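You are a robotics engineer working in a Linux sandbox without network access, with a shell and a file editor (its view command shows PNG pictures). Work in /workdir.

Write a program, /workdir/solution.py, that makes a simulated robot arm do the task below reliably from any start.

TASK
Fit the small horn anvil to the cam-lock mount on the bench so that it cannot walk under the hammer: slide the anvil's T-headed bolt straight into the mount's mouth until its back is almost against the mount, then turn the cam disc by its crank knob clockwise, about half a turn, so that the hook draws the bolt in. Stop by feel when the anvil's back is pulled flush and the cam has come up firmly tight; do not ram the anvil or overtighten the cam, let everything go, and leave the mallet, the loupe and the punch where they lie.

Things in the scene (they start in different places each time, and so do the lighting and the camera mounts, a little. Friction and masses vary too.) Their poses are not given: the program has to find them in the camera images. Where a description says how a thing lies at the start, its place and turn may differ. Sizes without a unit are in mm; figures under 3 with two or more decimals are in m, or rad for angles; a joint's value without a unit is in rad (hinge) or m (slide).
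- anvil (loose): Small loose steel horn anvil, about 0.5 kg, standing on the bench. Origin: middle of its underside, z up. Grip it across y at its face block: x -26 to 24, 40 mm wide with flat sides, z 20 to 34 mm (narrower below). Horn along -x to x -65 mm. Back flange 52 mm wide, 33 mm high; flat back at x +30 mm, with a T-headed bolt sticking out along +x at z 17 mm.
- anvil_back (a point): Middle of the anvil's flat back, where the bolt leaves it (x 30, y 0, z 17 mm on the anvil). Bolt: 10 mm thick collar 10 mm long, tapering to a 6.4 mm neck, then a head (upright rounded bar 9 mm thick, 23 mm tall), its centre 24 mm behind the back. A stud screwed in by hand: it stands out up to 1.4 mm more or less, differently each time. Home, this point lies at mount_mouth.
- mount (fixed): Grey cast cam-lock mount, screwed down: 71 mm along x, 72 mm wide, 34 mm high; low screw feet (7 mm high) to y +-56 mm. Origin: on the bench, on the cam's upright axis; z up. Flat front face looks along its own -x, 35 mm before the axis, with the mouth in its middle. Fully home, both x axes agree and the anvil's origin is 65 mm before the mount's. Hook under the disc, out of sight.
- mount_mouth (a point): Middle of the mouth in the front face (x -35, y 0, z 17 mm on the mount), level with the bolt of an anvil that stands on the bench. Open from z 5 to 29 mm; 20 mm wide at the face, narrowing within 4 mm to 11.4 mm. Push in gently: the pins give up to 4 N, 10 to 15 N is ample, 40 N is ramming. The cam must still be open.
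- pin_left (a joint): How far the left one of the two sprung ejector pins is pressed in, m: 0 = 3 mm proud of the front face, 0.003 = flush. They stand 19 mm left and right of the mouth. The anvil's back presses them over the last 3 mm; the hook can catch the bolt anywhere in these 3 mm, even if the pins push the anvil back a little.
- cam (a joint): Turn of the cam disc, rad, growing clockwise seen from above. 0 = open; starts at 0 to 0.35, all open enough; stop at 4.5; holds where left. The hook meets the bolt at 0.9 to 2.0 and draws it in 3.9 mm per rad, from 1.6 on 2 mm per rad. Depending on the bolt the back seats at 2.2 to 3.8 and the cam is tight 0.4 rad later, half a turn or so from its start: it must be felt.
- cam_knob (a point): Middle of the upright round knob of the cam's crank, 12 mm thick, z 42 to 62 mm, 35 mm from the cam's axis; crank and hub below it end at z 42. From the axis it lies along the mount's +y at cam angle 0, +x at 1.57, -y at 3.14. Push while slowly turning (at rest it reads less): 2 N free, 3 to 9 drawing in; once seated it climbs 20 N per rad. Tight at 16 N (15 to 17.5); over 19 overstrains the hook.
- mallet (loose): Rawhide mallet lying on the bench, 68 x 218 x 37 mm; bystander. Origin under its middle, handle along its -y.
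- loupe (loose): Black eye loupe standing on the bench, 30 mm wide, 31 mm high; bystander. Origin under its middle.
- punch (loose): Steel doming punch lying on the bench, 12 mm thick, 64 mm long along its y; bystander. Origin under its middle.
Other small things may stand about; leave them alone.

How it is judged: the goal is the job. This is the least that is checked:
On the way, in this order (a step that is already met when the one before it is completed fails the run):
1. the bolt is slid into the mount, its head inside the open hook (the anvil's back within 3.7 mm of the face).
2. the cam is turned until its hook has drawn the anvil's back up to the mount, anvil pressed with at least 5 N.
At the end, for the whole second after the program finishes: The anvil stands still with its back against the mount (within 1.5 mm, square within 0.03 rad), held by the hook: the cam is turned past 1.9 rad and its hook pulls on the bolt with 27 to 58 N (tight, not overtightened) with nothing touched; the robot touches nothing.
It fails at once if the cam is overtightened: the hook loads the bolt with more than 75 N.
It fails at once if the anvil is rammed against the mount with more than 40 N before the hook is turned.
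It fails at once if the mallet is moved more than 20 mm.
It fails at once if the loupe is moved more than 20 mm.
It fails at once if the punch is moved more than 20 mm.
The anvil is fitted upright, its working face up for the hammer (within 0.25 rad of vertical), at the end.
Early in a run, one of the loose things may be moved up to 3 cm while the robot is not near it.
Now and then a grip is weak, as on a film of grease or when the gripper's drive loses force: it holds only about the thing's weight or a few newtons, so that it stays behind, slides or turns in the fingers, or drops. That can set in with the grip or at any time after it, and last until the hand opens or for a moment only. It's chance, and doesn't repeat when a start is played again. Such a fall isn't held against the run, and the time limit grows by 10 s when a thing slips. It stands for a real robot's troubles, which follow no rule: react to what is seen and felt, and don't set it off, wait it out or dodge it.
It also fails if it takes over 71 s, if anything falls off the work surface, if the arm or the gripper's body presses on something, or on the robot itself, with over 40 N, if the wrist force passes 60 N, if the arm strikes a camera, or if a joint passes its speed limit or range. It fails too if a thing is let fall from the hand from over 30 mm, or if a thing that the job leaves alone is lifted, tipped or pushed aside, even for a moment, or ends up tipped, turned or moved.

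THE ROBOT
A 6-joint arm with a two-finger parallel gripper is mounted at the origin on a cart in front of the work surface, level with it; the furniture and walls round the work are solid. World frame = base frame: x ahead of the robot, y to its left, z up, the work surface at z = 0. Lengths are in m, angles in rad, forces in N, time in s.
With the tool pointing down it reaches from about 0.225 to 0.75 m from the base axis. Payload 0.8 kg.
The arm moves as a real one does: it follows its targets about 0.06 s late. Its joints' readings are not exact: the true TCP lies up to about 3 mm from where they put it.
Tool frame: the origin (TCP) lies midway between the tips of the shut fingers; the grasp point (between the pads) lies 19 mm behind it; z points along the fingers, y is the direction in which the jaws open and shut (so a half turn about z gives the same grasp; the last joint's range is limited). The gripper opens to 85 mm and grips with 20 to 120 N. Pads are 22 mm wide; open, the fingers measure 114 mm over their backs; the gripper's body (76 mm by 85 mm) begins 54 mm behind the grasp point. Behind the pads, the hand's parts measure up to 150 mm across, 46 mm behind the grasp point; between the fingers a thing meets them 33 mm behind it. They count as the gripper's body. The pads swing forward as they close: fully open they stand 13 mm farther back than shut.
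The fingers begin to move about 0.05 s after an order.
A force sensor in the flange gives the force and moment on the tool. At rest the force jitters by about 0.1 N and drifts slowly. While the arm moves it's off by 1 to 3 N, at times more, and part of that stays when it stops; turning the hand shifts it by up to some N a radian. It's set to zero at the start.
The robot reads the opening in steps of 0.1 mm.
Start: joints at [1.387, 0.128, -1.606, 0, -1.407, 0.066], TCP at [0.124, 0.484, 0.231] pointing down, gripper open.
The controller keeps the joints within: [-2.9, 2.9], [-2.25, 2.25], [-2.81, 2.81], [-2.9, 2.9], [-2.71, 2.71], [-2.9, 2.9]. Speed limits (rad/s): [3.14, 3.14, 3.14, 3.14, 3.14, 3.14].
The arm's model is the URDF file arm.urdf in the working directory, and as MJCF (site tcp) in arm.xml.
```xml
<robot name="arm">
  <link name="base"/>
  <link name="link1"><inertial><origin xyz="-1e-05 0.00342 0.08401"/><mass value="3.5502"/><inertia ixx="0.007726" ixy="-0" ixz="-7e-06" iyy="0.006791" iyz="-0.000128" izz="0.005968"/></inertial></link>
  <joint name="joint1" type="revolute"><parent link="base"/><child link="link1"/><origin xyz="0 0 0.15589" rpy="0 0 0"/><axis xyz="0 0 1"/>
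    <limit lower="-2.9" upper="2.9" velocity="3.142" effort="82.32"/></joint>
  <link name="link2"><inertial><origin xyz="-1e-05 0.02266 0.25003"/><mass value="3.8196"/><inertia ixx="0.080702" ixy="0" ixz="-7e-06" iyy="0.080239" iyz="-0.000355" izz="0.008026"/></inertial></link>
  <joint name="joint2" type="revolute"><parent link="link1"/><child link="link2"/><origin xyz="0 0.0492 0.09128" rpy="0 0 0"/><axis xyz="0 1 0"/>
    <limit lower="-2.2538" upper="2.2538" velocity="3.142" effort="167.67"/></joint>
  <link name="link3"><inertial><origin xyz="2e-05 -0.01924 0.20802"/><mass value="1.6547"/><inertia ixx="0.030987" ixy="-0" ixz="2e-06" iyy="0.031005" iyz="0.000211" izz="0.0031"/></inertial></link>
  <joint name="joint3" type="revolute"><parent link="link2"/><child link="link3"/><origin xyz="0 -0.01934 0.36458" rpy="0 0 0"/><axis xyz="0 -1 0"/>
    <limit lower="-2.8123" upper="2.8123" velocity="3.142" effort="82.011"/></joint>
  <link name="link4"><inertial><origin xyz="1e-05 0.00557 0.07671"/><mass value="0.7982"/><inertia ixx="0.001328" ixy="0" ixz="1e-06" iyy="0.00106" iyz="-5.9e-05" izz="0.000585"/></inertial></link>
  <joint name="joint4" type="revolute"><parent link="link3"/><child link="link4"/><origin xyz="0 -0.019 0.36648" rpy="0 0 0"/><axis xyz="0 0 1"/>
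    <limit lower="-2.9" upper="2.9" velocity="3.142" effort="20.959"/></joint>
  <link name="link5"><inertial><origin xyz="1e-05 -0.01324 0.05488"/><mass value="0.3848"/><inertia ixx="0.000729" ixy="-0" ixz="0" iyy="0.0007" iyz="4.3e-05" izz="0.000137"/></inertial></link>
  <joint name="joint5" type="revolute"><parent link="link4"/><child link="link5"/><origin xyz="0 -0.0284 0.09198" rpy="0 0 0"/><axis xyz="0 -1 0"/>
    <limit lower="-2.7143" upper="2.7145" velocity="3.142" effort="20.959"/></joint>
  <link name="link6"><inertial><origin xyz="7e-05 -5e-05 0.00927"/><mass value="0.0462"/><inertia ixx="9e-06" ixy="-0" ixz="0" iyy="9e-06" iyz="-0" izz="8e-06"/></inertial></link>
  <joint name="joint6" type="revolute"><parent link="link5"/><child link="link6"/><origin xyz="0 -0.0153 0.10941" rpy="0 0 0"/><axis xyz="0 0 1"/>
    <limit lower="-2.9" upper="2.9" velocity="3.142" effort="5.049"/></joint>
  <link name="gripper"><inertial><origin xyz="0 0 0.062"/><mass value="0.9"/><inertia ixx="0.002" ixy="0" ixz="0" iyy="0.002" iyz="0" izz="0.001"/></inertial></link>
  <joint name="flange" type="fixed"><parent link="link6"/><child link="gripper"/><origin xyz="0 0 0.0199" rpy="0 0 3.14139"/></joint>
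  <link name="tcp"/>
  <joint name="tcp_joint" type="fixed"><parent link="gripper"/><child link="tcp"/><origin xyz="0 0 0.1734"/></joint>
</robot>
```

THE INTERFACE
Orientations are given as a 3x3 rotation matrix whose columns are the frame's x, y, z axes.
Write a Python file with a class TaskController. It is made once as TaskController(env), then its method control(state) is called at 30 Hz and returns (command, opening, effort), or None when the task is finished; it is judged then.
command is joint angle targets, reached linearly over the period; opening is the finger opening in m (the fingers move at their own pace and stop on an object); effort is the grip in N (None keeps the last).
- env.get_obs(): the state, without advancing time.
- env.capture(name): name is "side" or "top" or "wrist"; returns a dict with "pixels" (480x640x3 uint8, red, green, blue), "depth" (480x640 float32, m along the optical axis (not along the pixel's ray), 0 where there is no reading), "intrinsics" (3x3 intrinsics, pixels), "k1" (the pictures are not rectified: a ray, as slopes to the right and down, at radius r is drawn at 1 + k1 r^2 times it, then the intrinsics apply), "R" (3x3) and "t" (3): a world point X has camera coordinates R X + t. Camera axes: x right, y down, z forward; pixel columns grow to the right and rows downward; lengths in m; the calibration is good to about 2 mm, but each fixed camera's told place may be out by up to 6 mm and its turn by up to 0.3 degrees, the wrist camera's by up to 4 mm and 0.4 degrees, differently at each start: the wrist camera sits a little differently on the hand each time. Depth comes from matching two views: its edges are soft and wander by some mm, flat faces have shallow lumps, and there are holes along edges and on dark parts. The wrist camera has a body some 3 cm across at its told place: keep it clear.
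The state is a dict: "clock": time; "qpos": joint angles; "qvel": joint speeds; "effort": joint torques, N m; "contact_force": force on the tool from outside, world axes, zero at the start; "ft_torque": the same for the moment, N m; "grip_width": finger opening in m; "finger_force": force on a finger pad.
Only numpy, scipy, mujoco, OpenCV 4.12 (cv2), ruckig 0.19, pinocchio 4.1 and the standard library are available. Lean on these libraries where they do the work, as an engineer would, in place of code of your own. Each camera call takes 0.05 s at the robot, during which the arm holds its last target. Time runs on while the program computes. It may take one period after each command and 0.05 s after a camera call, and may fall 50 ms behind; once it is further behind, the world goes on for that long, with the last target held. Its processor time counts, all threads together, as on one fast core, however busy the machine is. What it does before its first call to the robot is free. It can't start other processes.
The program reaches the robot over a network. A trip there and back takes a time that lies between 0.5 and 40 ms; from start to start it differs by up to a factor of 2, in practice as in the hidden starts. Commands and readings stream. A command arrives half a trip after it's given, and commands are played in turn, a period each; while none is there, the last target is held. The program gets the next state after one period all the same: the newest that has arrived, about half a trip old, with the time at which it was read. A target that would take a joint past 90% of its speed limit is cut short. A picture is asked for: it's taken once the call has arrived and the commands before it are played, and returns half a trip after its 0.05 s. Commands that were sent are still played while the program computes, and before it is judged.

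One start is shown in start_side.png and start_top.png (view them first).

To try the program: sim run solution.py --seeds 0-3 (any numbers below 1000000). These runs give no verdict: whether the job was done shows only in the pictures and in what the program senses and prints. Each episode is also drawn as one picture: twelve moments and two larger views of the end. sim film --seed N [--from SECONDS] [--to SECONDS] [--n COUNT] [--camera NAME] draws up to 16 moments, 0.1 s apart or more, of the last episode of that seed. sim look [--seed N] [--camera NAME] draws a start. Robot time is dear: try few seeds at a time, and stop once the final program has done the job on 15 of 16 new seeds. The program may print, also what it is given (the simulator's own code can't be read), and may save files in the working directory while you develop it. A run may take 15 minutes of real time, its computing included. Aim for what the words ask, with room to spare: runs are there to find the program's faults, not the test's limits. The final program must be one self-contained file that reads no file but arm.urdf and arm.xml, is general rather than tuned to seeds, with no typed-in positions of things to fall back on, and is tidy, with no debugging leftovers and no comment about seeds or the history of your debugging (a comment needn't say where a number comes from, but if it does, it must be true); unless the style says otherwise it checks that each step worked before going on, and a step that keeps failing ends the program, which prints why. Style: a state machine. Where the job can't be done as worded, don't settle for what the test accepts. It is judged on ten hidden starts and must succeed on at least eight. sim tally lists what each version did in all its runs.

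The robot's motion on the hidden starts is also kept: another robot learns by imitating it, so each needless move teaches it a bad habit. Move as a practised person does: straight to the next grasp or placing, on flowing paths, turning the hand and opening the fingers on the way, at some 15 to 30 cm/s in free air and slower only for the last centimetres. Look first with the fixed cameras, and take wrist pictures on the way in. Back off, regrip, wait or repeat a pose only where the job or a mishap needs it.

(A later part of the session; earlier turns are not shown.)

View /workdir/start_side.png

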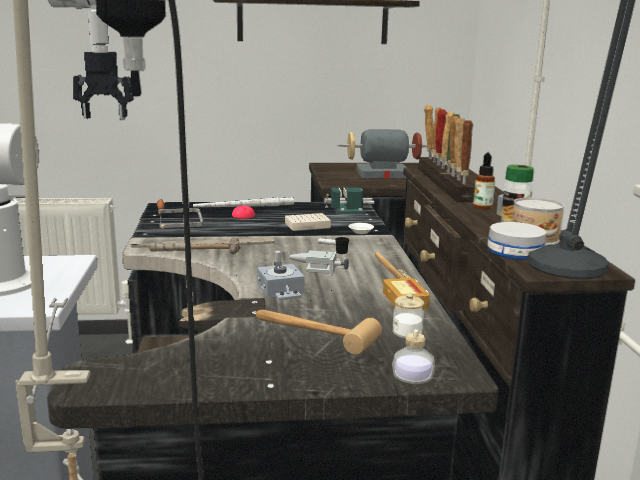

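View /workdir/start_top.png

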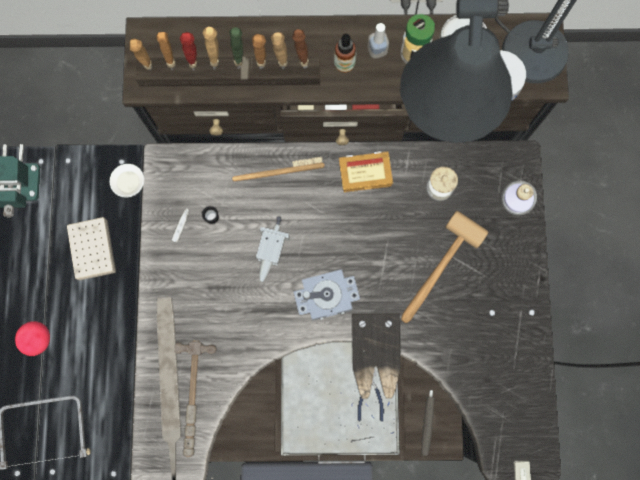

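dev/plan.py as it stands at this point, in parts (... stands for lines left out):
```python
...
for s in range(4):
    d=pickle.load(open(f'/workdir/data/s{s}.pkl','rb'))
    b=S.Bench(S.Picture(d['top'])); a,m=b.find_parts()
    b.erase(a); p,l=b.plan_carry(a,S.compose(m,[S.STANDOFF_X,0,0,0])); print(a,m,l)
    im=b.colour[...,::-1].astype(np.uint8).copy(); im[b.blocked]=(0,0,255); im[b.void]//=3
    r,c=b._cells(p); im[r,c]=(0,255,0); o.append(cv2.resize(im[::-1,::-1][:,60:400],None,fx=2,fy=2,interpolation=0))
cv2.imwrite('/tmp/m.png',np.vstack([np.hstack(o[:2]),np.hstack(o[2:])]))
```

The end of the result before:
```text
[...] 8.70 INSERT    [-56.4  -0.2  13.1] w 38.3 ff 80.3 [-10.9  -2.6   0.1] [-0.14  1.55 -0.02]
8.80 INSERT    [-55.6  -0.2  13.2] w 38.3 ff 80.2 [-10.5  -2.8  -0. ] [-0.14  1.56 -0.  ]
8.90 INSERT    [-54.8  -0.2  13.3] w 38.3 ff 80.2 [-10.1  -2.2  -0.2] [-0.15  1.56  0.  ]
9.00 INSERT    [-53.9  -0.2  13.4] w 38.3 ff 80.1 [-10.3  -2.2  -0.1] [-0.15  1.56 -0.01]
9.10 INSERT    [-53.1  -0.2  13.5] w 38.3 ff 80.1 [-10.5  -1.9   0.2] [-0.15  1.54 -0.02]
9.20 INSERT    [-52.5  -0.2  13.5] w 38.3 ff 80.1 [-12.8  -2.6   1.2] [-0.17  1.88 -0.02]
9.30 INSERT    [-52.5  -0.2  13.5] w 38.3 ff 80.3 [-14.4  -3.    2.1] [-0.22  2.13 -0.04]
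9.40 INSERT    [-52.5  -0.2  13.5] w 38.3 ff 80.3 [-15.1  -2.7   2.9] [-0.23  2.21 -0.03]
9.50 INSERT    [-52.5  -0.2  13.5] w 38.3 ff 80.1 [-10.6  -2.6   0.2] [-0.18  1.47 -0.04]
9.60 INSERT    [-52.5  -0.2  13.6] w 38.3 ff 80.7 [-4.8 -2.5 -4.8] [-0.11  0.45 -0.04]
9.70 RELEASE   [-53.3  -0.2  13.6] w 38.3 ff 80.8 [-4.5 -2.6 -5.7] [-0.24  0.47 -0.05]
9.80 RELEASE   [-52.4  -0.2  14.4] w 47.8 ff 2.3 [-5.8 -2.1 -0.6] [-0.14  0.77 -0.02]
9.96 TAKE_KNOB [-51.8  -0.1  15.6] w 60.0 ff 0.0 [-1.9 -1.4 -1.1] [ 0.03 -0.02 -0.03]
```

```bash
cd /workdir/dev; cat > cmp.py <<'E'
from an import *
def padpush(l):
    p,R=fk(l['qpos']); hand=np.r_[p,np.arctan2(R[1,0],R[0,0])]; ax=S.relative(hand,l['mount'])
    w=np.r_[l['contact_force'],l['ft_torque']]-l['unl']; f=np.array([-w[4],w[3],0])/.1865@S.turn(hand[3])
    ypad=l['grip_width']/2; N=2*l['finger_force']
    arm=np.sqrt(.035**2-(ypad-.006-ax[1])**2)
    return (N*arm-f[0]*(ypad-ax[1]))/.035, N, f[1], f[0], ax[0]*1e3+35, ax[1]*1e3
if __name__=='__main__':
  se=[]
  for s in sys.argv[1:]:
    log,shots=pickle.load(open(f'../data/r{s}.pkl','rb')); c=crank(log); L=[l for l in log if l['state']=='TIGHTEN']
    o=np.array([padpush(l) for l in L]); k=c[:,1]>1.5
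    i=[j for j in range(1,len(log)) if log[j-1]['state']=='TIGHTEN' and log[j]['state']!='TIGHTEN'][0]
    print(s,'drift',np.mean([np.r_[l['contact_force'],l['ft_torque']] for l in log[i+8:i+14]],0)-log[i-1]['unl'],'axis in hand',o[-3,4:])
    se.append((s+' total(Mz), pad-based, N, radial',c[k,1],np.c_[c[k,2],o[k,0],o[k,1],o[k,3]]))
  plot(se,'/tmp/p.png',H=min(400,1800//len(se)))
E
python cmp.py 2 3 4 3c
```

View /tmp/p.png

```text
2 drift [-2.2727  2.348  -0.8497 -0.0145 -0.0207  0.0065] axis in hand [ 1.5714 -6.286 ]
3 drift [-1.431  -1.3302 -0.3858 -0.0082  0.0107 -0.0003] axis in hand [ 1.2192 -4.4465]
4 drift [ 6.3937  0.8739  0.3121  0.0437 -0.1949 -0.0696] axis in hand [ 1.1795 -4.8837]
3c drift [ 1.3769 -8.0764 -6.7206 -1.3589 -0.6473  0.031 ] axis in hand [-1.4504 -1.3678]
```

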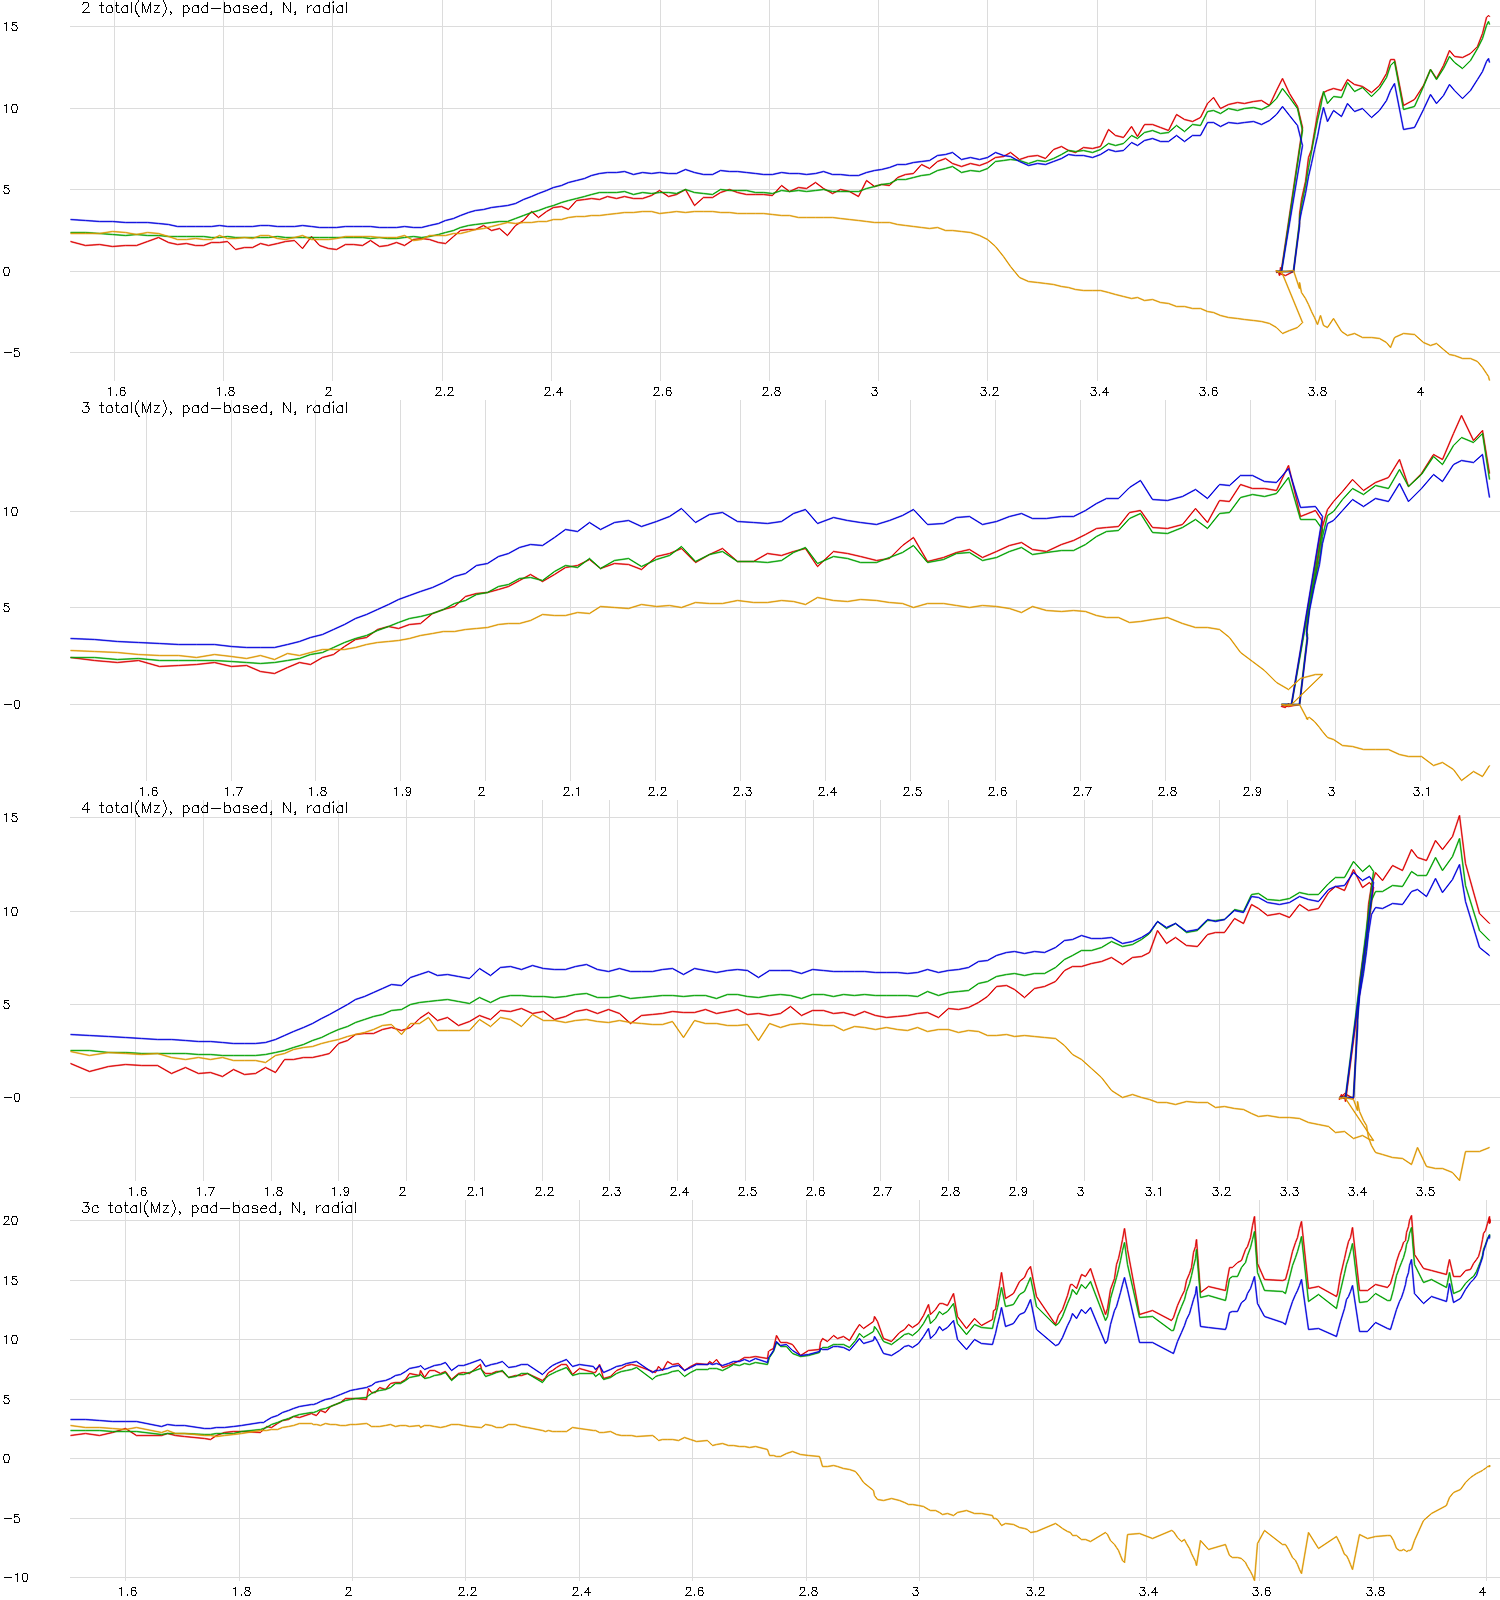

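```bash
cd /workdir; python - <<'E'
s=open('solution.py').read()
def rep(a,b):
    global s
    assert s.count(a)==1,(s.count(a),a); s=s.replace(a,b)
def between(a,b,new):
    global s
    i=s.index(a); j=s.index(b,i) if b else len(s); s=s[:i]+new+s[j:]

between('# Handling.','class Failure','''# Handling.
GRASP = np.array([0.002, 0.0, 0.014, 0.0])  # the hand in the anvil's frame, over its centre of mass
GRIP = 80.0
OPEN_FOR_ANVIL = 0.060
OPEN_FOR_KNOB = 0.034
CAGE = 0.017             # finger opening that leaves the knob loose between the pads
LOOK_Z = 0.085           # hand height for the picture before a grasp
CLEAR_Z = 0.078          # hand height that clears the knob
KNOB_Z = 0.049           # hand height while cranking
LOW_LIFT = 0.022         # carrying height that clears the punch
HIGH_LIFT = 0.075        # carrying height that clears the loupe and the knob
STANDOFF_X = -0.115      # where the carry ends, in the mount's frame
ENTRY_X = -0.098         # where the anvil is set down and the slide begins
LOOK_AHEAD = 0.18        # wrist pictures are taken this long before a stroke ends
MAX_TRIES = 4

# Forces.
PUSH_FORCE = 10.0        # on the anvil, once its back is against the mount
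FIRM_FORCE = 12.5        # on the knob: the back is seated and the cam is coming up tight
TIGHT_FORCE = 15.0       # on the knob: stop; the arm's run-on adds a little
FIRM_TURN = 0.3          # the cam sticks and slips, so its turn past FIRM_FORCE is limited too
BUMP_FORCE = 18.0        # a force this large in free air is a collision


''')
rep('''    def __init__(self, shot):
        self.pixels, self.depth = shot["pixels"], shot["depth"]
        self.intrinsics, self.k1 = shot["intrinsics"], shot["k1"]
        self.R, self.t = shot["R"], shot["t"]
        self.eye = -self.R.T @ self.t
''','''    def __init__(self, shot):
        self.pixels, self.depth = shot["pixels"], shot["depth"]
        self.intrinsics, self.k1 = shot["intrinsics"], shot["k1"]
        self.R = shot["R"]
        self.eye = -self.R.T @ shot["t"]
''')
rep("local = points @ self.R.T + self.t","local = (points - self.eye) @ self.R.T")
rep('''    level = np.median(height[near]) if shape is MOUNT else plane[2]
    centre = picture.at_height(pose[:3] + [0, 0, TOP], level)
    return np.r_[centre - [0, 0, TOP], pose[3]], plane[:2]
''','''    if near.sum() < 40:
        return None, None
    centre = points[near].mean(0)
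    return pose + np.r_[picture.at_height(centre, height[near].mean()) - centre, 0], plane[:2]
''')
rep('''    slope = None
    if score < 0.4:''','''    if score < 0.35:''')

between('class Bench:','    def find_parts','''class Bench:
    """Map of the bench within the arm's reach: what stands on it, and where it ends."""
    CELL = 0.002
    POINTS = grid(np.arange(0.22, 0.84, CELL), np.arange(-0.5, 0.5, CELL), TOP)
    ANVIL_AREA = mirrored([(0.07, 0.016), (0.04, 0.038), (-0.036, 0.034), (-0.078, 0.014)])
    MOUNT_AREA = mirrored([(0.036, 0.036), (0.024, 0.056), (-0.02, 0.056), (-0.035, 0.036)])
    DISCS = ((-0.054, 0.013), (-0.032, 0.02), (0.002, 0.04), (0.05, 0.01))  # x, radius: the anvil and the fingers

    def __init__(self, picture):
        picture.level(self.POINTS[::4, ::4])
        self.picture = picture
        self.colour, height = picture.sample(self.POINTS)
        self.height = smooth(height, 1.2)
        self.void = ~(self.height > -0.012)
        self.blocked = np.zeros(self.void.shape, np.uint8)
        self.room = None  # distance from each cell to the nearest obstacle
        self._mark(picture, self.POINTS, self.height, 0.15)

    def _cells(self, points):
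        index = np.rint((points[..., :2] - self.POINTS[0, 0, :2]) / self.CELL).astype(int)
        return tuple(np.clip(index[..., k], 0, self.POINTS.shape[k] - 1) for k in (0, 1))

    def _mark(self, picture, points, height, ceiling):
        seen = (height > 0.016) & (height < ceiling)
        self.blocked[self._cells(picture.at_height(points[seen], height[seen]))] = 1

    def _paint(self, image, pose, area, value):
        cv2.fillConvexPoly(image, np.c_[self._cells(place(pose, area))[::-1]].astype(np.int32), value)

''')
between('    def update(self, picture','# ---------------------------------------------------------------- motion','''    def update(self, picture, around=None):
        """Add what a later picture shows standing on the bench (or just `around` a point), but not the robot."""
        if around is None:
            picture.level(self.POINTS[::4, ::4])
            points = self.POINTS
        else:
            row, column = self._cells(around)
            points = self.POINTS[max(row - 75, 0):row + 75, max(column - 75, 0):column + 75]
        height = smooth(picture.sample(points)[1], 1.2)
        robot = cv2.dilate((~(height < 0.045)).astype(np.uint8), np.ones((11, 11), np.uint8))
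        self._mark(picture, points, np.where(robot, np.nan, height), 0.045)

    def erase(self, anvil):
        """Take the anvil itself off the map."""
        self._paint(self.blocked, anvil, self.ANVIL_AREA, 0)

    def _clearance(self, places, yaws):
        heading = np.stack([np.cos(yaws), np.sin(yaws)], -1)
        return np.min([self.room[self._cells(places + x * heading)] - radius for x, radius in self.DISCS], axis=0)

    def can_stand(self, anvil):
        """Whether the anvil can be put down here."""
        feet = place(anvil, [[-0.02, -0.02, 0], [-0.02, 0.02, 0], [0, 0, 0]])
        return not self.void[self._cells(feet)].any() and self._clearance(anvil[:2], anvil[3]) > 0

    def plan_carry(self, start, goal, mount):
        """A short curve for the anvil, as poses on the bench, and the lift it needs. It goes low and round
        things if it can, so that a slipping anvil has little way to fall."""
        blocked = cv2.morphologyEx(self.blocked, cv2.MORPH_CLOSE, np.ones((3, 3), np.uint8))
        blocked = cv2.morphologyEx(blocked, cv2.MORPH_OPEN, np.ones((3, 3), np.uint8))
        self._paint(blocked, mount, self.MOUNT_AREA, 1)
        self.room = cv2.distanceTransform(1 - blocked, cv2.DIST_L2, 5) * self.CELL

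        chord = goal[:2] - start[:2]
        bulges = np.linspace(-0.9, 0.9, 19)
        first, second = (bulge.reshape(-1, 1) * [-chord[1], chord[0]] for bulge in np.meshgrid(bulges, bulges))
        controls = np.array([start[:2] + 0 * first, start[:2] + chord / 5 + first,
                             goal[:2] - chord / 5 + second, goal[:2] + 0 * second])
        along = np.linspace(0, 1, 31)
        paths = BPoly(controls[:, None], [0, 1])(along)
        yaws = start[3] + wrap(goal[3] - start[3]) * along
        clearance = self._clearance(paths, yaws[:, None])
        strides = np.linalg.norm(np.diff(paths, axis=0), axis=2)
        risk = 2 * self.void[self._cells(paths)] + 8 * np.maximum(1 - clearance / 0.022, 0) ** 2
        cost = (strides * (1 + risk[1:])).sum(0)
        # Keep 12 mm from everything, except near an end that lies closer than that to something.
        near_ends = [clearance[end] - 0.003 + 0.1 * np.linalg.norm(paths - paths[end], axis=2) for end in (0, -1)]
        cost[(clearance < np.minimum(0.012, np.minimum(*near_ends))).any(0)] = np.inf
        low = np.isfinite(cost.min())
        path = paths[:, cost.argmin() if low else len(cost) // 2]
        return np.c_[path, 0 * yaws, yaws], LOW_LIFT if low else HIGH_LIFT


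''')
rep('''# ---------------------------------------------------------------- perception
''','''def mirrored(corners):
    """A polygon on the bench from the half of it that lies at +y."""
    return np.array([(x, y, 0) for x, y in corners] + [(x, -y, 0) for x, y in corners[::-1]])


# ---------------------------------------------------------------- perception
''')

between('class TaskController:',None,'''class TaskController:
    """State machine. Each state is a generator that yields once per period and returns the next state."""

    def __init__(self, env):
        self.env = env
        self.arm = Arm()
        self.tries = Counter()
        self.wrenches = deque(maxlen=12)
        self.opening = OPEN_FOR_ANVIL
        self.pace = 1.0
        self.obs = self.joints = self.motion = self.bench = None
        self.camera = None                # the wrist camera's told rotation and place on the hand
        self.camera_error = np.zeros(3)   # how far it really sits from there, in the hand's level axes
        self.anvil = self.mount = None    # latest estimates
        self.path = self.lift = None      # the latest carry
        self.hold = GRASP                 # the hand in the anvil's frame
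        self.unloaded = None              # sensor reading with nothing in the hand
        self.hanging = None               # sensor reading with the anvil hanging in the hand
        self.knob_view = None             # the knob as seen from the anvil, and the hand's yaw then
        self.cam = self.cam_open = None   # the hand's angle round the cam: now, and with the cam open
        self._enter(State.SURVEY)

    def control(self, obs):
        self.obs = obs
        self.wrenches.append(np.r_[obs["contact_force"], obs["ft_torque"]])
        if self.motion is None:
            self.joints = np.array(obs["qpos"])
            self.motion = Motion(self.arm.pose(self.joints))
        while self.state is not State.DONE:
            try:
                next(self.routine)
            except StopIteration as finished:
                self._enter(finished.value)
            except Failure as failure:
                print(f"FAILED in {self.state.name}: {failure}")
                self._enter(State.DONE)
            else:
                self.motion.advance(DT * self.pace)
                self.joints = self.arm.solve(self.motion.pose, self.joints)
                return self.joints, self.opening, GRIP
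        return None

    def _enter(self, state):
        self.state = state
        self.routine = None if state is State.DONE else getattr(self, "_" + state.name.lower())()

    def _retry(self, why, state):
        """Go to `state` after a mishap, unless this step keeps failing."""
        self.tries[self.state] += 1
        if self.tries[self.state] > MAX_RETRIES:
            raise Failure(f"{why}, after {MAX_RETRIES} retries")
        print(f"{self.obs['clock']:.1f} s, {self.state.name}: {why}; going to {state.name}")
        return state

    # ---- senses

    def _hand(self):
        return self.arm.pose(self.obs["qpos"])

    def _held_anvil(self, hand):
        return compose(hand, relative(self.hold, np.zeros(4)))

    def _wrench(self, samples):
        return np.mean(list(self.wrenches)[-samples:], axis=0)

    def _force(self, zero=0.0, yaw=0.0):
        """Force on the fingertips since the reading `zero`, in axes turned by `yaw`. Its level part is taken
        from the moment, which drifts far less than the force reading does."""
        wrench = self.wrenches[-1] - zero
        return np.array([-wrench[4] / SENSOR_LEVER, wrench[3] / SENSOR_LEVER, wrench[2]]) @ turn(yaw)

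    def _bumped(self):
        return np.linalg.norm(self._force()) > BUMP_FORCE

    def _between_fingers(self):
        return 0.036 < self.obs["grip_width"] < 0.044

    def _gripping(self):
        return self._between_fingers() and self.obs["finger_force"] > GRIP / 2

    def _slipping(self):
        """Whether the grip has given way; until it does, the anvil's estimate follows the hand."""
        if self._gripping():
            self.anvil = self._held_anvil(self._hand())
        return not self._gripping()

    def _look(self):
        """A wrist picture and the hand's pose when it was taken."""
        picture = Picture(self.env.capture("wrist"))
        rotation = picture.R.T @ self.camera[0]
        hand = np.r_[picture.eye - rotation @ self.camera[1], np.arctan2(rotation[1, 0], rotation[0, 0])]
        picture.eye += turn(hand[3]) @ self.camera_error
        return picture, hand

    # ---- pieces of motion

    def _wait(self, done, timeout):
        deadline = self.obs["clock"] + timeout
        while not done() and self.obs["clock"] < deadline:
            yield
        return done()

    def _move(self, time_left=0.0, stroke=None, abort=None):
        """Move on until only `time_left` of a stroke (or of all of them) remains. On a bump, or when `abort`
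        says so, stop and return False."""
        while (stroke or self.motion).time_left > time_left + 1e-9:
            if self._bumped():
                self.motion = Motion(self._hand())
                yield from self._wait(lambda: not self._bumped(), 0.5)
                return False
            if abort and abort():
                yield from self._brake()
                return False
            yield
        return True

    def _brake(self):
        for pace in (0.8, 0.6, 0.4, 0.2):
            self.pace = pace
            yield
        self.motion.stop()
        self.pace = 1.0

    def _back_off(self, step, speed, time_left):
        """Move out of a contact, until only `time_left` of the stroke remains."""
        stroke = self.motion.to(self.motion.goal + np.r_[step, 0], speed)
        while stroke.time_left > time_left + 1e-9:
            yield

    def _rise(self, z):
        """Lift the hand to z if it is lower; returns when the next stroke may overlap the rest of the way."""
        if self.motion.goal[2] < z - 0.002:
            yield from self._back_off([0, 0, z - self.motion.goal[2]], 0.2, 0.3)

    def _open(self, opening):
        self.opening = opening
        if not (yield from self._wait(lambda: self.obs["grip_width"] > opening - 0.01, 1.5)):
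            raise Failure("the fingers do not open")

    def _touch_down(self, speed, depth, hanging):
        """Lower the hand by at most `depth` until the bench takes most of the anvil's weight."""
        for _ in range(int(depth / (speed * DT)) + 3):
            if self.wrenches[-1][2] - hanging > 3.0:
                self.motion.shift([0, 0, self._hand()[2] - 0.0002 - self.motion.goal[2], 0])
                return True
            self.motion.shift([0, 0, -speed * DT, 0])
            yield
        return False

    def _crank_pose(self, cam, z=KNOB_Z):
        """The hand on the knob's circle, with its pads across the knob's way as far as the wrist allows."""
        pose = compose(self.mount, [CRANK * np.sin(cam), CRANK * np.cos(cam), 0, np.pi / 2 - cam])
        return np.r_[pose[:2], z, max(pose[3], self.joints[0] - WRIST_RANGE)]

    def _crank(self, rate):
        """Crank for one period; one pad pushes the knob. Returns the cam's angle and the push along the
        knob's circle. The push comes from the pad, as the wrist sensor drifts while the hand turns."""
        self.cam += rate * DT
        self.motion.shift(self._crank_pose(self.cam) - self.motion.goal)
        yield
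        hand, side = self._hand(), np.sign(rate)
        axis = relative(hand, self.mount)
        pad = side * self.obs["grip_width"] / 2 - axis[1]  # from the cam's axis to the pushing pad's plane
        lag = np.arcsin(np.clip((pad - side * KNOB_RADIUS) / CRANK, -1, 1))
        angle = self.cam + wrap(self.mount[3] + np.pi / 2 - hand[3] - lag - self.cam)
        pressure = 2 * self.obs["finger_force"]  # the reading is the mean of the two pads
        friction = self._force(self.unloaded, hand[3])[0]
        return angle, pressure * np.cos(lag) - side * friction * pad / CRANK

    # ---- the states

    def _survey(self):
        position, rotation = self.arm.frame(self.obs["qpos"])
        wrist = Picture(self.env.capture("wrist"))
        self.camera = wrist.R @ rotation, (wrist.eye - position) @ rotation
        self.bench = Bench(Picture(self.env.capture("top")))
        self.anvil, self.mount = self.bench.find_parts()
        if self.anvil is None or self.mount is None:
            yield
            return self._retry("the top camera does not show both the anvil and the mount", State.SURVEY)
        self.anvil[3] = wrap(self.anvil[3])
        if abs(self.anvil[3] - np.arctan2(self.anvil[1], self.anvil[0])) > WRIST_RANGE:
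            raise Failure("the anvil is turned too far for the wrist")
        self.bench.erase(self.anvil)
        self.motion.to(raised(compose(self.anvil, GRASP), LOOK_Z), 0.3)
        return State.APPROACH

    def _approach(self):
        """Entered with the hand on its way to a view of the anvil."""
        if not (yield from self._move(LOOK_AHEAD)):
            return self._retry("bumped into something", State.REGRIP)
        picture, hand = self._look()
        anvil, slope = locate(picture, ANVIL, raised(self.anvil, 0), 0.048, 0.7)
        if anvil is None:
            anvil, slope = locate(picture, ANVIL, raised(self.anvil, 0), 0.09, np.pi)
        if anvil is None or np.linalg.norm(slope) > 0.25:
            yield from self._rise(self.motion.goal[2] + 0.04)
            return self._retry("no upright anvil in the wrist picture", State.APPROACH)
        self.anvil = np.r_[anvil[:2], 0, wrap(anvil[3])]
        self.bench.update(picture, hand)
        grasp = compose(self.anvil, GRASP)
        off = relative(grasp, self.motion.goal)
        if abs(off[0]) > 0.015 or abs(off[1]) > 0.007 or abs(off[3]) > 0.15:
            # Too far off for a straight way down: get over the anvil before the fingertips reach its face.
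            yield from self._rise(TOP + 0.012)
            over = raised(grasp, min(self.motion.goal[2], TOP + 0.03))
            yield from self._move(0.35, self.motion.to(over, 0.2))
        self.motion.to(grasp, 0.15)
        if not (yield from self._move(0.03)):
            return self._retry("the fingers landed on something", State.REGRIP)
        return State.GRASP

    def _grasp(self):
        self.unloaded = self._wrench(4)
        self.hold = GRASP
        self.opening = 0.0
        yield
        self.bench.update(Picture(self.env.capture("top")))
        self.bench.erase(self.anvil)
        if not (yield from self._wait(self._gripping, 1.0)):
            return self._retry("no firm grip on the anvil", State.REGRIP)
        in_mount = relative(self.mount, self.anvil)
        bolt_in_mouth = FACE_X - BOLT_TIP < in_mount[0] < FACE_X and abs(in_mount[1]) < 0.012
        if bolt_in_mouth and self.hanging is not None:
            return State.INSERT
        return State.CARRY

    def _carry(self):
        standoff = raised(compose(self.mount, [STANDOFF_X, 0, 0, 0]), 0)
        self.path, self.lift = self.bench.plan_carry(self.anvil, standoff, self.mount)
        stroke = self.motion.to(self.motion.goal + [0, 0, self.lift, 0], 0.2)
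        held = yield from self._move(0.25, stroke, self._slipping)
        if held:
            stroke = self.motion.along(np.array([compose(pose, GRASP) for pose in self.path]), 0.25)
            held = yield from self._move(0.25, stroke, self._slipping)
        if held:
            self.motion.to(self.motion.goal - [0, 0, self.lift - LOW_LIFT, 0], 0.2)
            held = yield from self._move(LOOK_AHEAD, abort=self._slipping)
        if not held:
            return self._retry("the grip gave way, or the anvil bumped", State.PUT_DOWN)
        return State.LINE_UP

    def _line_up(self):
        """One picture shows both the held anvil and the mount, so the camera's own errors cancel."""
        picture, hand = self._look()
        anvil, slope = locate(picture, ANVIL, self._held_anvil(hand), 0.02, 0.2)
        if anvil is None:
            return self._retry("the anvil has shifted in the fingers", State.PUT_DOWN)
        self.anvil, self.hold = anvil, relative(anvil, hand)
        if np.abs(slope).max() > 0.035 or self.hold[2] > GRASP[2] + 0.009:
            return self._retry("the anvil has slipped in the fingers", State.PUT_DOWN)
        mount, _ = locate(picture, MOUNT, self.mount, 0.025, 0.2)
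        if mount is None:
            yield from self._back_off([0, 0, 0.02], 0.15, 0.0)
            return self._retry("the mount is not in the wrist picture", State.LINE_UP)
        self.mount = mount
        self.hanging = self._wrench(12)
        self.motion.to(compose(compose(mount, [ENTRY_X, 0, 0.0015, 0]), self.hold), 0.12)
        if not (yield from self._move(0.1, abort=self._slipping)):
            return self._retry("the grip gave way, or the anvil bumped", State.PUT_DOWN)
        if not (yield from self._touch_down(0.008, 0.005, self.hanging[2])):
            return self._retry("the anvil did not meet the bench", State.PUT_DOWN)
        return State.INSERT

    def _insert(self):
        """Slide along the mount's axis, resting lightly on the bench and yielding sideways to the mouth."""
        axes = turn(self.mount[3])
        speed = 0.0
        while True:
            self.anvil = self._held_anvil(self._hand())
            gap = HOME_X - relative(self.mount, self.anvil)[0]
            force = self._force(self.hanging, self.mount[3])
            if -force[0] > PUSH_FORCE:
                break
            # Slipping fingers slide along the block until they push on its flange, hence the extra travel.
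            if gap < -0.018 or not self._between_fingers():
                return self._retry("the anvil did not come along", State.REGRIP)
            speed = min(speed + 0.2 * DT, np.clip(5 * gap, 0.012, 0.035))
            sideways = 0.0006 * (force[1] - np.clip(force[1], -1.0, 1.0))
            upward = 0.0004 * np.clip(force[2] - 3.5, -2, 10)
            self.motion.shift(np.r_[axes @ [speed, sideways, upward] * DT, 0])
            yield
        self.motion.stop()
        spring = relative(self._hand(), self.motion.goal)[0]
        if gap > 0.003:
            yield from self._back_off(axes @ [STANDOFF_X - HOME_X + gap - spring, 0, 0], 0.08, 0.15)
            yield from self._back_off([0, 0, LOW_LIFT], 0.15, 0.0)
            again = self.tries[State.INSERT] > 0
            return self._retry(f"the bolt stuck {1000 * gap:.0f} mm short", State.PUT_DOWN if again else State.LINE_UP)
        # Take the push off, so that the arm does not spring forward when the fingers open.
        yield from self._back_off(axes @ [-spring, 0, 0], 0.03, 0.05)
        return State.RELEASE

    def _release(self):
        yield from self._open(OPEN_FOR_ANVIL)
        picture, hand = self._look()
        anvil, _ = locate(picture, ANVIL, compose(self.mount, [HOME_X, 0, 0, 0]), 0.03, 0.2)
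        mount, _ = locate(picture, MOUNT, self.mount, 0.006, 0.04)
        knob = locate_knob(picture, place(self.mount, [0.006, CRANK, KNOB_TOP]))
        if anvil is None or mount is None or knob is None:
            yield from self._back_off([0, 0, 0.025], 0.15, 0.0)
            return self._retry("the anvil, the mount or the open crank is not in the wrist picture", State.RELEASE)
        self.anvil, self.mount = anvil, mount
        off = relative(mount, anvil) - [HOME_X, 0, 0, 0]
        if off[0] < -0.0036 or abs(off[1]) > 0.003 or abs(off[3]) > 0.08:
            return self._retry(f"the anvil stands askew or {-1000 * off[0]:.1f} mm out", State.REGRIP)
        self.knob_view = knob, hand[3]
        self.cam = self.cam_open = np.arctan2(*relative(mount, np.r_[knob, 0])[:2])
        return State.TAKE_KNOB

    def _take_knob(self):
        yield from self._rise(CLEAR_Z)
        self.opening = OPEN_FOR_KNOB
        self.motion.to(self._crank_pose(self.cam, max(CLEAR_Z, self.motion.goal[2])), 0.2)
        if not (yield from self._move(LOOK_AHEAD)):
            return self._retry("bumped into something", State.TAKE_KNOB)
        picture, hand = self._look()
        knob = locate_knob(picture, self._crank_pose(self.cam, self.mount[2] + KNOB_TOP)[:3])
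        if knob is None:
            yield from self._rise(self.motion.goal[2] + 0.015)
            return self._retry("the knob is not in the wrist picture", State.TAKE_KNOB)
        if self.knob_view:
            # Two views of the knob, a quarter turn apart, show where the camera really sits on the hand.
            before, now = turn(self.knob_view[1])[:2, :2], turn(hand[3])[:2, :2]
            error = np.linalg.solve(before - now, (knob - self.knob_view[0])[:2])
            self.camera_error[:2] += error
            self.mount[:2] += before @ error
            self.knob_view = None
        else:
            self.cam += wrap(np.arctan2(*relative(self.mount, np.r_[knob, 0])[:2]) - self.cam)
        self.motion.to(self._crank_pose(self.cam), 0.12)
        if not (yield from self._move(0.1)):
            return self._retry("the fingers landed on the knob", State.TAKE_KNOB)
        self.opening = CAGE
        self.unloaded = self._wrench(6)
        if not (yield from self._wait(lambda: self.obs["grip_width"] < CAGE + 0.006, 1.0)):
            return self._retry("the fingers do not close round the knob", State.TAKE_KNOB)
        return State.TIGHTEN

    def _tighten(self):
        rate = peak = 0.0
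        angle, limit = self.cam, CAM_END
        while peak < TIGHT_FORCE and angle < limit:
            if self.obs["grip_width"] > CAGE + 0.008:
                self.cam = angle
                yield from self._open(OPEN_FOR_KNOB)
                return self._retry("the fingers gave way", State.TAKE_KNOB)
            wanted = 1.5 if peak < 4.2 else 0.8 if peak < 8.0 else 0.45  # free, drawing in, coming up tight
            rate += np.clip(wanted - rate, -4 * DT, 4 * DT)
            angle, push = yield from self._crank(rate)
            peak = max(peak, push) if angle > 0.8 else push
            if peak > FIRM_FORCE:
                limit = min(limit, angle + FIRM_TURN)
        if peak < FIRM_FORCE:
            return self._retry("the cam turned to its end without coming up tight", State.OPEN_CAM)
        if angle < 2.3:
            return self._retry(f"the cam jammed at {angle:.2f} rad", State.OPEN_CAM)
        print(f"cam tight at {angle:.2f} rad with {peak:.1f} N on the knob")
        return State.LEAVE

    def _leave(self):
        yield from self._open(OPEN_FOR_KNOB)
        yield from self._back_off([0, 0, 0.05], 0.2, 0.0)
        picture, _ = self._look()
        anvil, _ = locate(picture, ANVIL, compose(self.mount, [HOME_X, 0, 0, 0]), 0.008, 0.08)
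        mount, _ = locate(picture, MOUNT, self.mount, 0.005, 0.04)
        if anvil is None or mount is None:
            print("done: tight by feel; the fingers hide the joint from the camera")
            return State.DONE
        off = relative(mount, anvil) - [HOME_X, 0, 0, 0]
        if off[0] < -0.0025 or abs(off[3]) > 0.06:
            raise Failure(f"the cam is tight but the anvil is {-1000 * off[0]:.1f} mm out, {off[3]:.2f} rad askew")
        print(f"done: gap {-1000 * off[0]:.1f} mm, {off[3]:.3f} rad off square")
        return State.DONE

    def _put_down(self):
        """If the anvil still hangs in the fingers, stand it at the nearest safe place along the carry."""
        def dropped():
            return not self._between_fingers()

        yield from self._brake()
        if dropped() or self._wrench(3)[2] - self.unloaded[2] > -2.0:
            return State.REGRIP
        here = self._held_anvil(self.motion.goal)
        if not self.bench.can_stand(here):
            now = np.linalg.norm(self.path[:, :2] - here[:2], axis=1).argmin()
            safe = [0] + [i for i, pose in enumerate(self.path) if self.bench.can_stand(pose)]
            spot = min(safe, key=lambda i: abs(i - now))
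            way = [here, *self.path[np.linspace(now, spot, abs(spot - now) + 1).round().astype(int)]]
            del way[1:min(3, len(way) - 1)]
            yield from self._rise(GRASP[2] + self.lift)
            self.motion.along(np.array([raised(compose(pose, self.hold), 0) for pose in way]), 0.15)
            yield from self._move(abort=dropped)
        if not dropped():
            self.motion.to(raised(self.motion.goal, min(self.motion.goal[2], GRASP[2] + LOW_LIFT)), 0.15)
            yield from self._move(abort=dropped)
        if not dropped():
            yield from self._touch_down(0.02, self.motion.goal[2] - GRASP[2] + 0.003, self.unloaded[2] - 4.0)
        self.anvil = self._held_anvil(self._hand())
        return State.REGRIP

    def _regrip(self):
        self.motion.stop()
        yield from self._open(OPEN_FOR_ANVIL)
        grasp = compose(self.anvil, GRASP)
        if np.linalg.norm(grasp[:2] - self.motion.goal[:2]) > 0.015:
            yield from self._rise(LOOK_Z)
            self.motion.to(raised(grasp, self.motion.goal[2]), 0.2)
        else:
            yield from self._wait(lambda: False, 0.2)  # a dropped anvil must come to rest before the picture
        return State.APPROACH

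    def _open_cam(self):
        rate, angle = 0.0, self.cam
        while angle > self.cam_open + 0.1:
            rate = max(rate - 4 * DT, -np.clip(3 * (angle - self.cam_open), 0.4, 1.5))
            angle, push = yield from self._crank(rate)
            if push > 25 or self.cam < -0.6:
                raise Failure("the cam does not turn back")
        yield from self._open(OPEN_FOR_KNOB)
        yield from self._rise(LOOK_Z)
        return State.REGRIP
''')
rep("MAX_TRIES = 4","MAX_RETRIES = 4")
import re
s=re.sub(r"SENSOR_TO_TCP = .*\n","CAM_END = 4.4            # just short of the cam's stop\nSENSOR_LEVER = 0.187     # from the point the moment is read about to the pads\n",s)
open('solution.py','w').write(s)
E
cat > dev/pull.txt <<'E'
def _solve(self, pose, joints):
    wanted = Rotation.from_rotvec(getattr(self,'corr',np.zeros(3))).as_matrix() @ (turn(pose[3]) * [1, -1, -1])
    jacobian = np.zeros((6, 6))
    for _ in range(3):
        position, rotation = self.frame(joints)
        mujoco.mj_comPos(self.model, self.data)
        mujoco.mj_jacSite(self.model, self.data, jacobian[:3], jacobian[3:], self.site)
        error = np.r_[pose[:3] - position, Rotation.from_matrix(wanted @ rotation.T).as_rotvec()]
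        joints = joints + np.linalg.solve(jacobian.T @ jacobian + 1e-6 * np.eye(6), jacobian.T @ error)
    return joints
Arm.solve=_solve
_leave0=TaskController._leave
def _leave(self):
    yield from _leave0(self)
    g=compose(self.mount,[HOME_X,0.0007,0,0]); g=raised(compose(g,GRASP),GRASP[2])
    self.motion.to(raised(g,CLEAR_Z),.2); yield from self._move(); self.opening=.056
    self.motion.to(g,.15); yield from self._move()
    for i in range(5): yield
    z=self._wrench(4); self.opening=0
    for i in range(10): yield
    R0=self.arm.frame(self.obs['qpos'])[1]; self.arm.corr=np.zeros(3)
    ax=turn(self.mount[3]); rec=[]; X=place(self.mount,grid(np.arange(-.1,.04,.0002),np.arange(-.04,.04,.0002),TOP))
    sgn=-1
    for i in range(260):
        f=self._force(z,self.mount[3])
        e=Rotation.from_matrix(R0@self.arm.frame(self.obs['qpos'])[1].T).as_rotvec(); self.arm.corr+=.15*e
        if i%3==0 and (f[0]>10 or i<9):
            im=Picture(self.env.env.capture('wrist')).sample(X)[0].mean(2).astype(np.uint8); o=self.env.get_obs(); rec.append((np.r_[-(o['ft_torque'][1]-z[4]),o['ft_torque'][0]-z[3],0]@ax/.177,(o['contact_force']-z[:3])@ax,sgn,im,e))
        if np.linalg.norm(self.wrenches[-1][:3]-z[:3])>54 or i>130: sgn=1
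        if sgn>0 and f[0]<2: break
        self.motion.shift(np.r_[ax@[sgn*(.009 if sgn<0 else .010),.0006*np.clip(f[1],-10,10),.0006*np.clip(f[2],-10,10)]*DT,0]); yield
    self.shots.append(('PULL',(0,0),self.obs['clock'],rec))
    yield from self._open(.056)
    self.arm.corr=np.zeros(3)
    self.motion.to(raised(self.motion.goal, CLEAR_Z), 0.2); yield from self._move()
    return State.DONE
TaskController._leave=_leave
E
sed -i "s/print('  after release', (relative(s.mount,s.anvil)\*\[1e3,1e3,1e3,1\]).round(3), 'cam', round(s.cam,3), 'hold', (s.hold\*\[1e3,1e3,1e3,1\]).round(3))/print('  after release', (relative(s.mount,s.anvil)*[1e3,1e3,1e3,1]).round(3).tolist(), 'cam', round(s.cam,3), 'hold', (s.hold*[1e3,1e3,1e3,1]).round(3).tolist(), 'lift', s.lift)\n            if st.name=='TIGHTEN': print('  camera error', (s.camera_error*1e3).round(1))/" dev/wrap.txt
sed -i "s/b.plan_carry(a,S.compose(m,\[S.STANDOFF_X,0,0,0\]))/b.plan_carry(a,S.compose(m,[S.STANDOFF_X,0,0,0]),m)/; s/im\[b.blocked\]/im[b.room==0]/" dev/plan.py; python dev/plan.py
dev/run.sh 0,5,11,14 dev/pull.txt
```

```text
[ 0.65553644  0.06221727  0.         -0.32221463] [ 0.5165058   0.07371945  0.         -0.20668373] 0.075
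[0.51618917 0.15774262 0.         0.16110732] [ 0.60763268 -0.04462418  0.          0.16534698] 0.022
[0.55337231 0.17086154 0.         0.52359878] [0.64328281 0.02542344 0.         0.16534698] 0.022
[ 0.53451429  0.07990286  0.         -0.44304512] [ 0.6446273  -0.01800131  0.         -0.24802047] 0.022
seed 0: ran (30.87 s)
  peaks (forces smoothed over 0.04 s; joint_speed as a share of its limit): {'wrist_N': 55.35, 'joint_speed': 0.55}
  printed:
      after release [-66.625, 0.162, -0.199, 0.004] cam 0.167 hold [1.691, 0.857, 11.146, -0.006] lift 0.075
      camera error [-0.5  2.9  0. ]
    cam tight at 3.92 rad with 15.2 N on the knob
    done: gap 0.8 mm, -0.005 rad off square
     APPROACH@0.0 GRASP@3.6 CARRY@3.8 LINE_UP@6.0 INSERT@6.9 RELEASE@8.6 TAKE_KNOB@8.7 TIGHTEN@11.0 LEAVE@15.3 DONE@29.4
    /workdir/data/run_284346737.pkl
seed 5: ran (30.5 s)
  peaks (forces smoothed over 0.04 s; joint_speed as a share of its limit): {'wrist_N': 55.24, 'joint_speed': 0.55}
  printed:
      after release [-66.649, 0.215, -0.544, -0.003] cam 0.173 hold [1.908, 0.836, 14.511, -0.005] lift 0.075
      camera error [-5.1  2.6  0. ]
    cam tight at 3.64 rad with 15.0 N on the knob
    done: gap -0.1 mm, 0.006 rad off square
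     APPROACH@0.0 GRASP@3.4 CARRY@3.6 LINE_UP@5.6 INSERT@6.5 RELEASE@8.2 TAKE_KNOB@8.4 TIGHTEN@10.7 LEAVE@14.9 DONE@29.1
    /workdir/data/run_623312875.pkl
seed 11: ran (27.57 s)
  peaks (forces smoothed over 0.04 s; joint_speed as a share of its limit): {'wrist_N': 16.44, 'joint_speed': 0.56}
  printed:
      after release [-67.422, 0.141, -0.575, -0.002] cam 0.037 hold [3.982, 0.455, 13.629, 0.002] lift 0.022
      camera error [0.6 2.5 0. ]
    cam tight at 4.35 rad with 15.0 N on the knob
    done: gap -0.2 mm, 0.002 rad off square
     APPROACH@0.0 GRASP@3.5 CARRY@3.7 LINE_UP@5.6 INSERT@6.6 RELEASE@8.3 TAKE_KNOB@8.5 TIGHTEN@10.8 LEAVE@16.1 DONE@26.2
    /workdir/data/run_810920158.pkl
seed 14: ran (25.0 s)
  peaks (forces smoothed over 0.04 s; joint_speed as a share of its limit): {'wrist_N': 17.43, 'joint_speed': 0.55}
  printed:
      after release [-66.796, 0.357, -0.635, -0.001] cam 0.161 hold [2.105, 0.412, 12.321, 0.004] lift 0.022
      camera error [-0.5  2.6  0. ]
    cam tight at 3.67 rad with 15.7 N on the knob
    done: gap 0.9 mm, -0.004 rad off square
     APPROACH@0.0 GRASP@3.0 CARRY@3.2 LINE_UP@5.0 INSERT@5.9 RELEASE@7.6 TAKE_KNOB@7.8 TIGHTEN@10.1 LEAVE@14.2 DONE@23.6
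    /workdir/data/run_16518638.pkl
seed 0 drawn, picture: /workdir/pics/film_22_0.png
seed 5 drawn, picture: /workdir/pics/film_22_5.png
seed 11 drawn, picture: /workdir/pics/film_22_11.png
seed 14 drawn, picture: /workdir/pics/film_22_14.png
4 run
```

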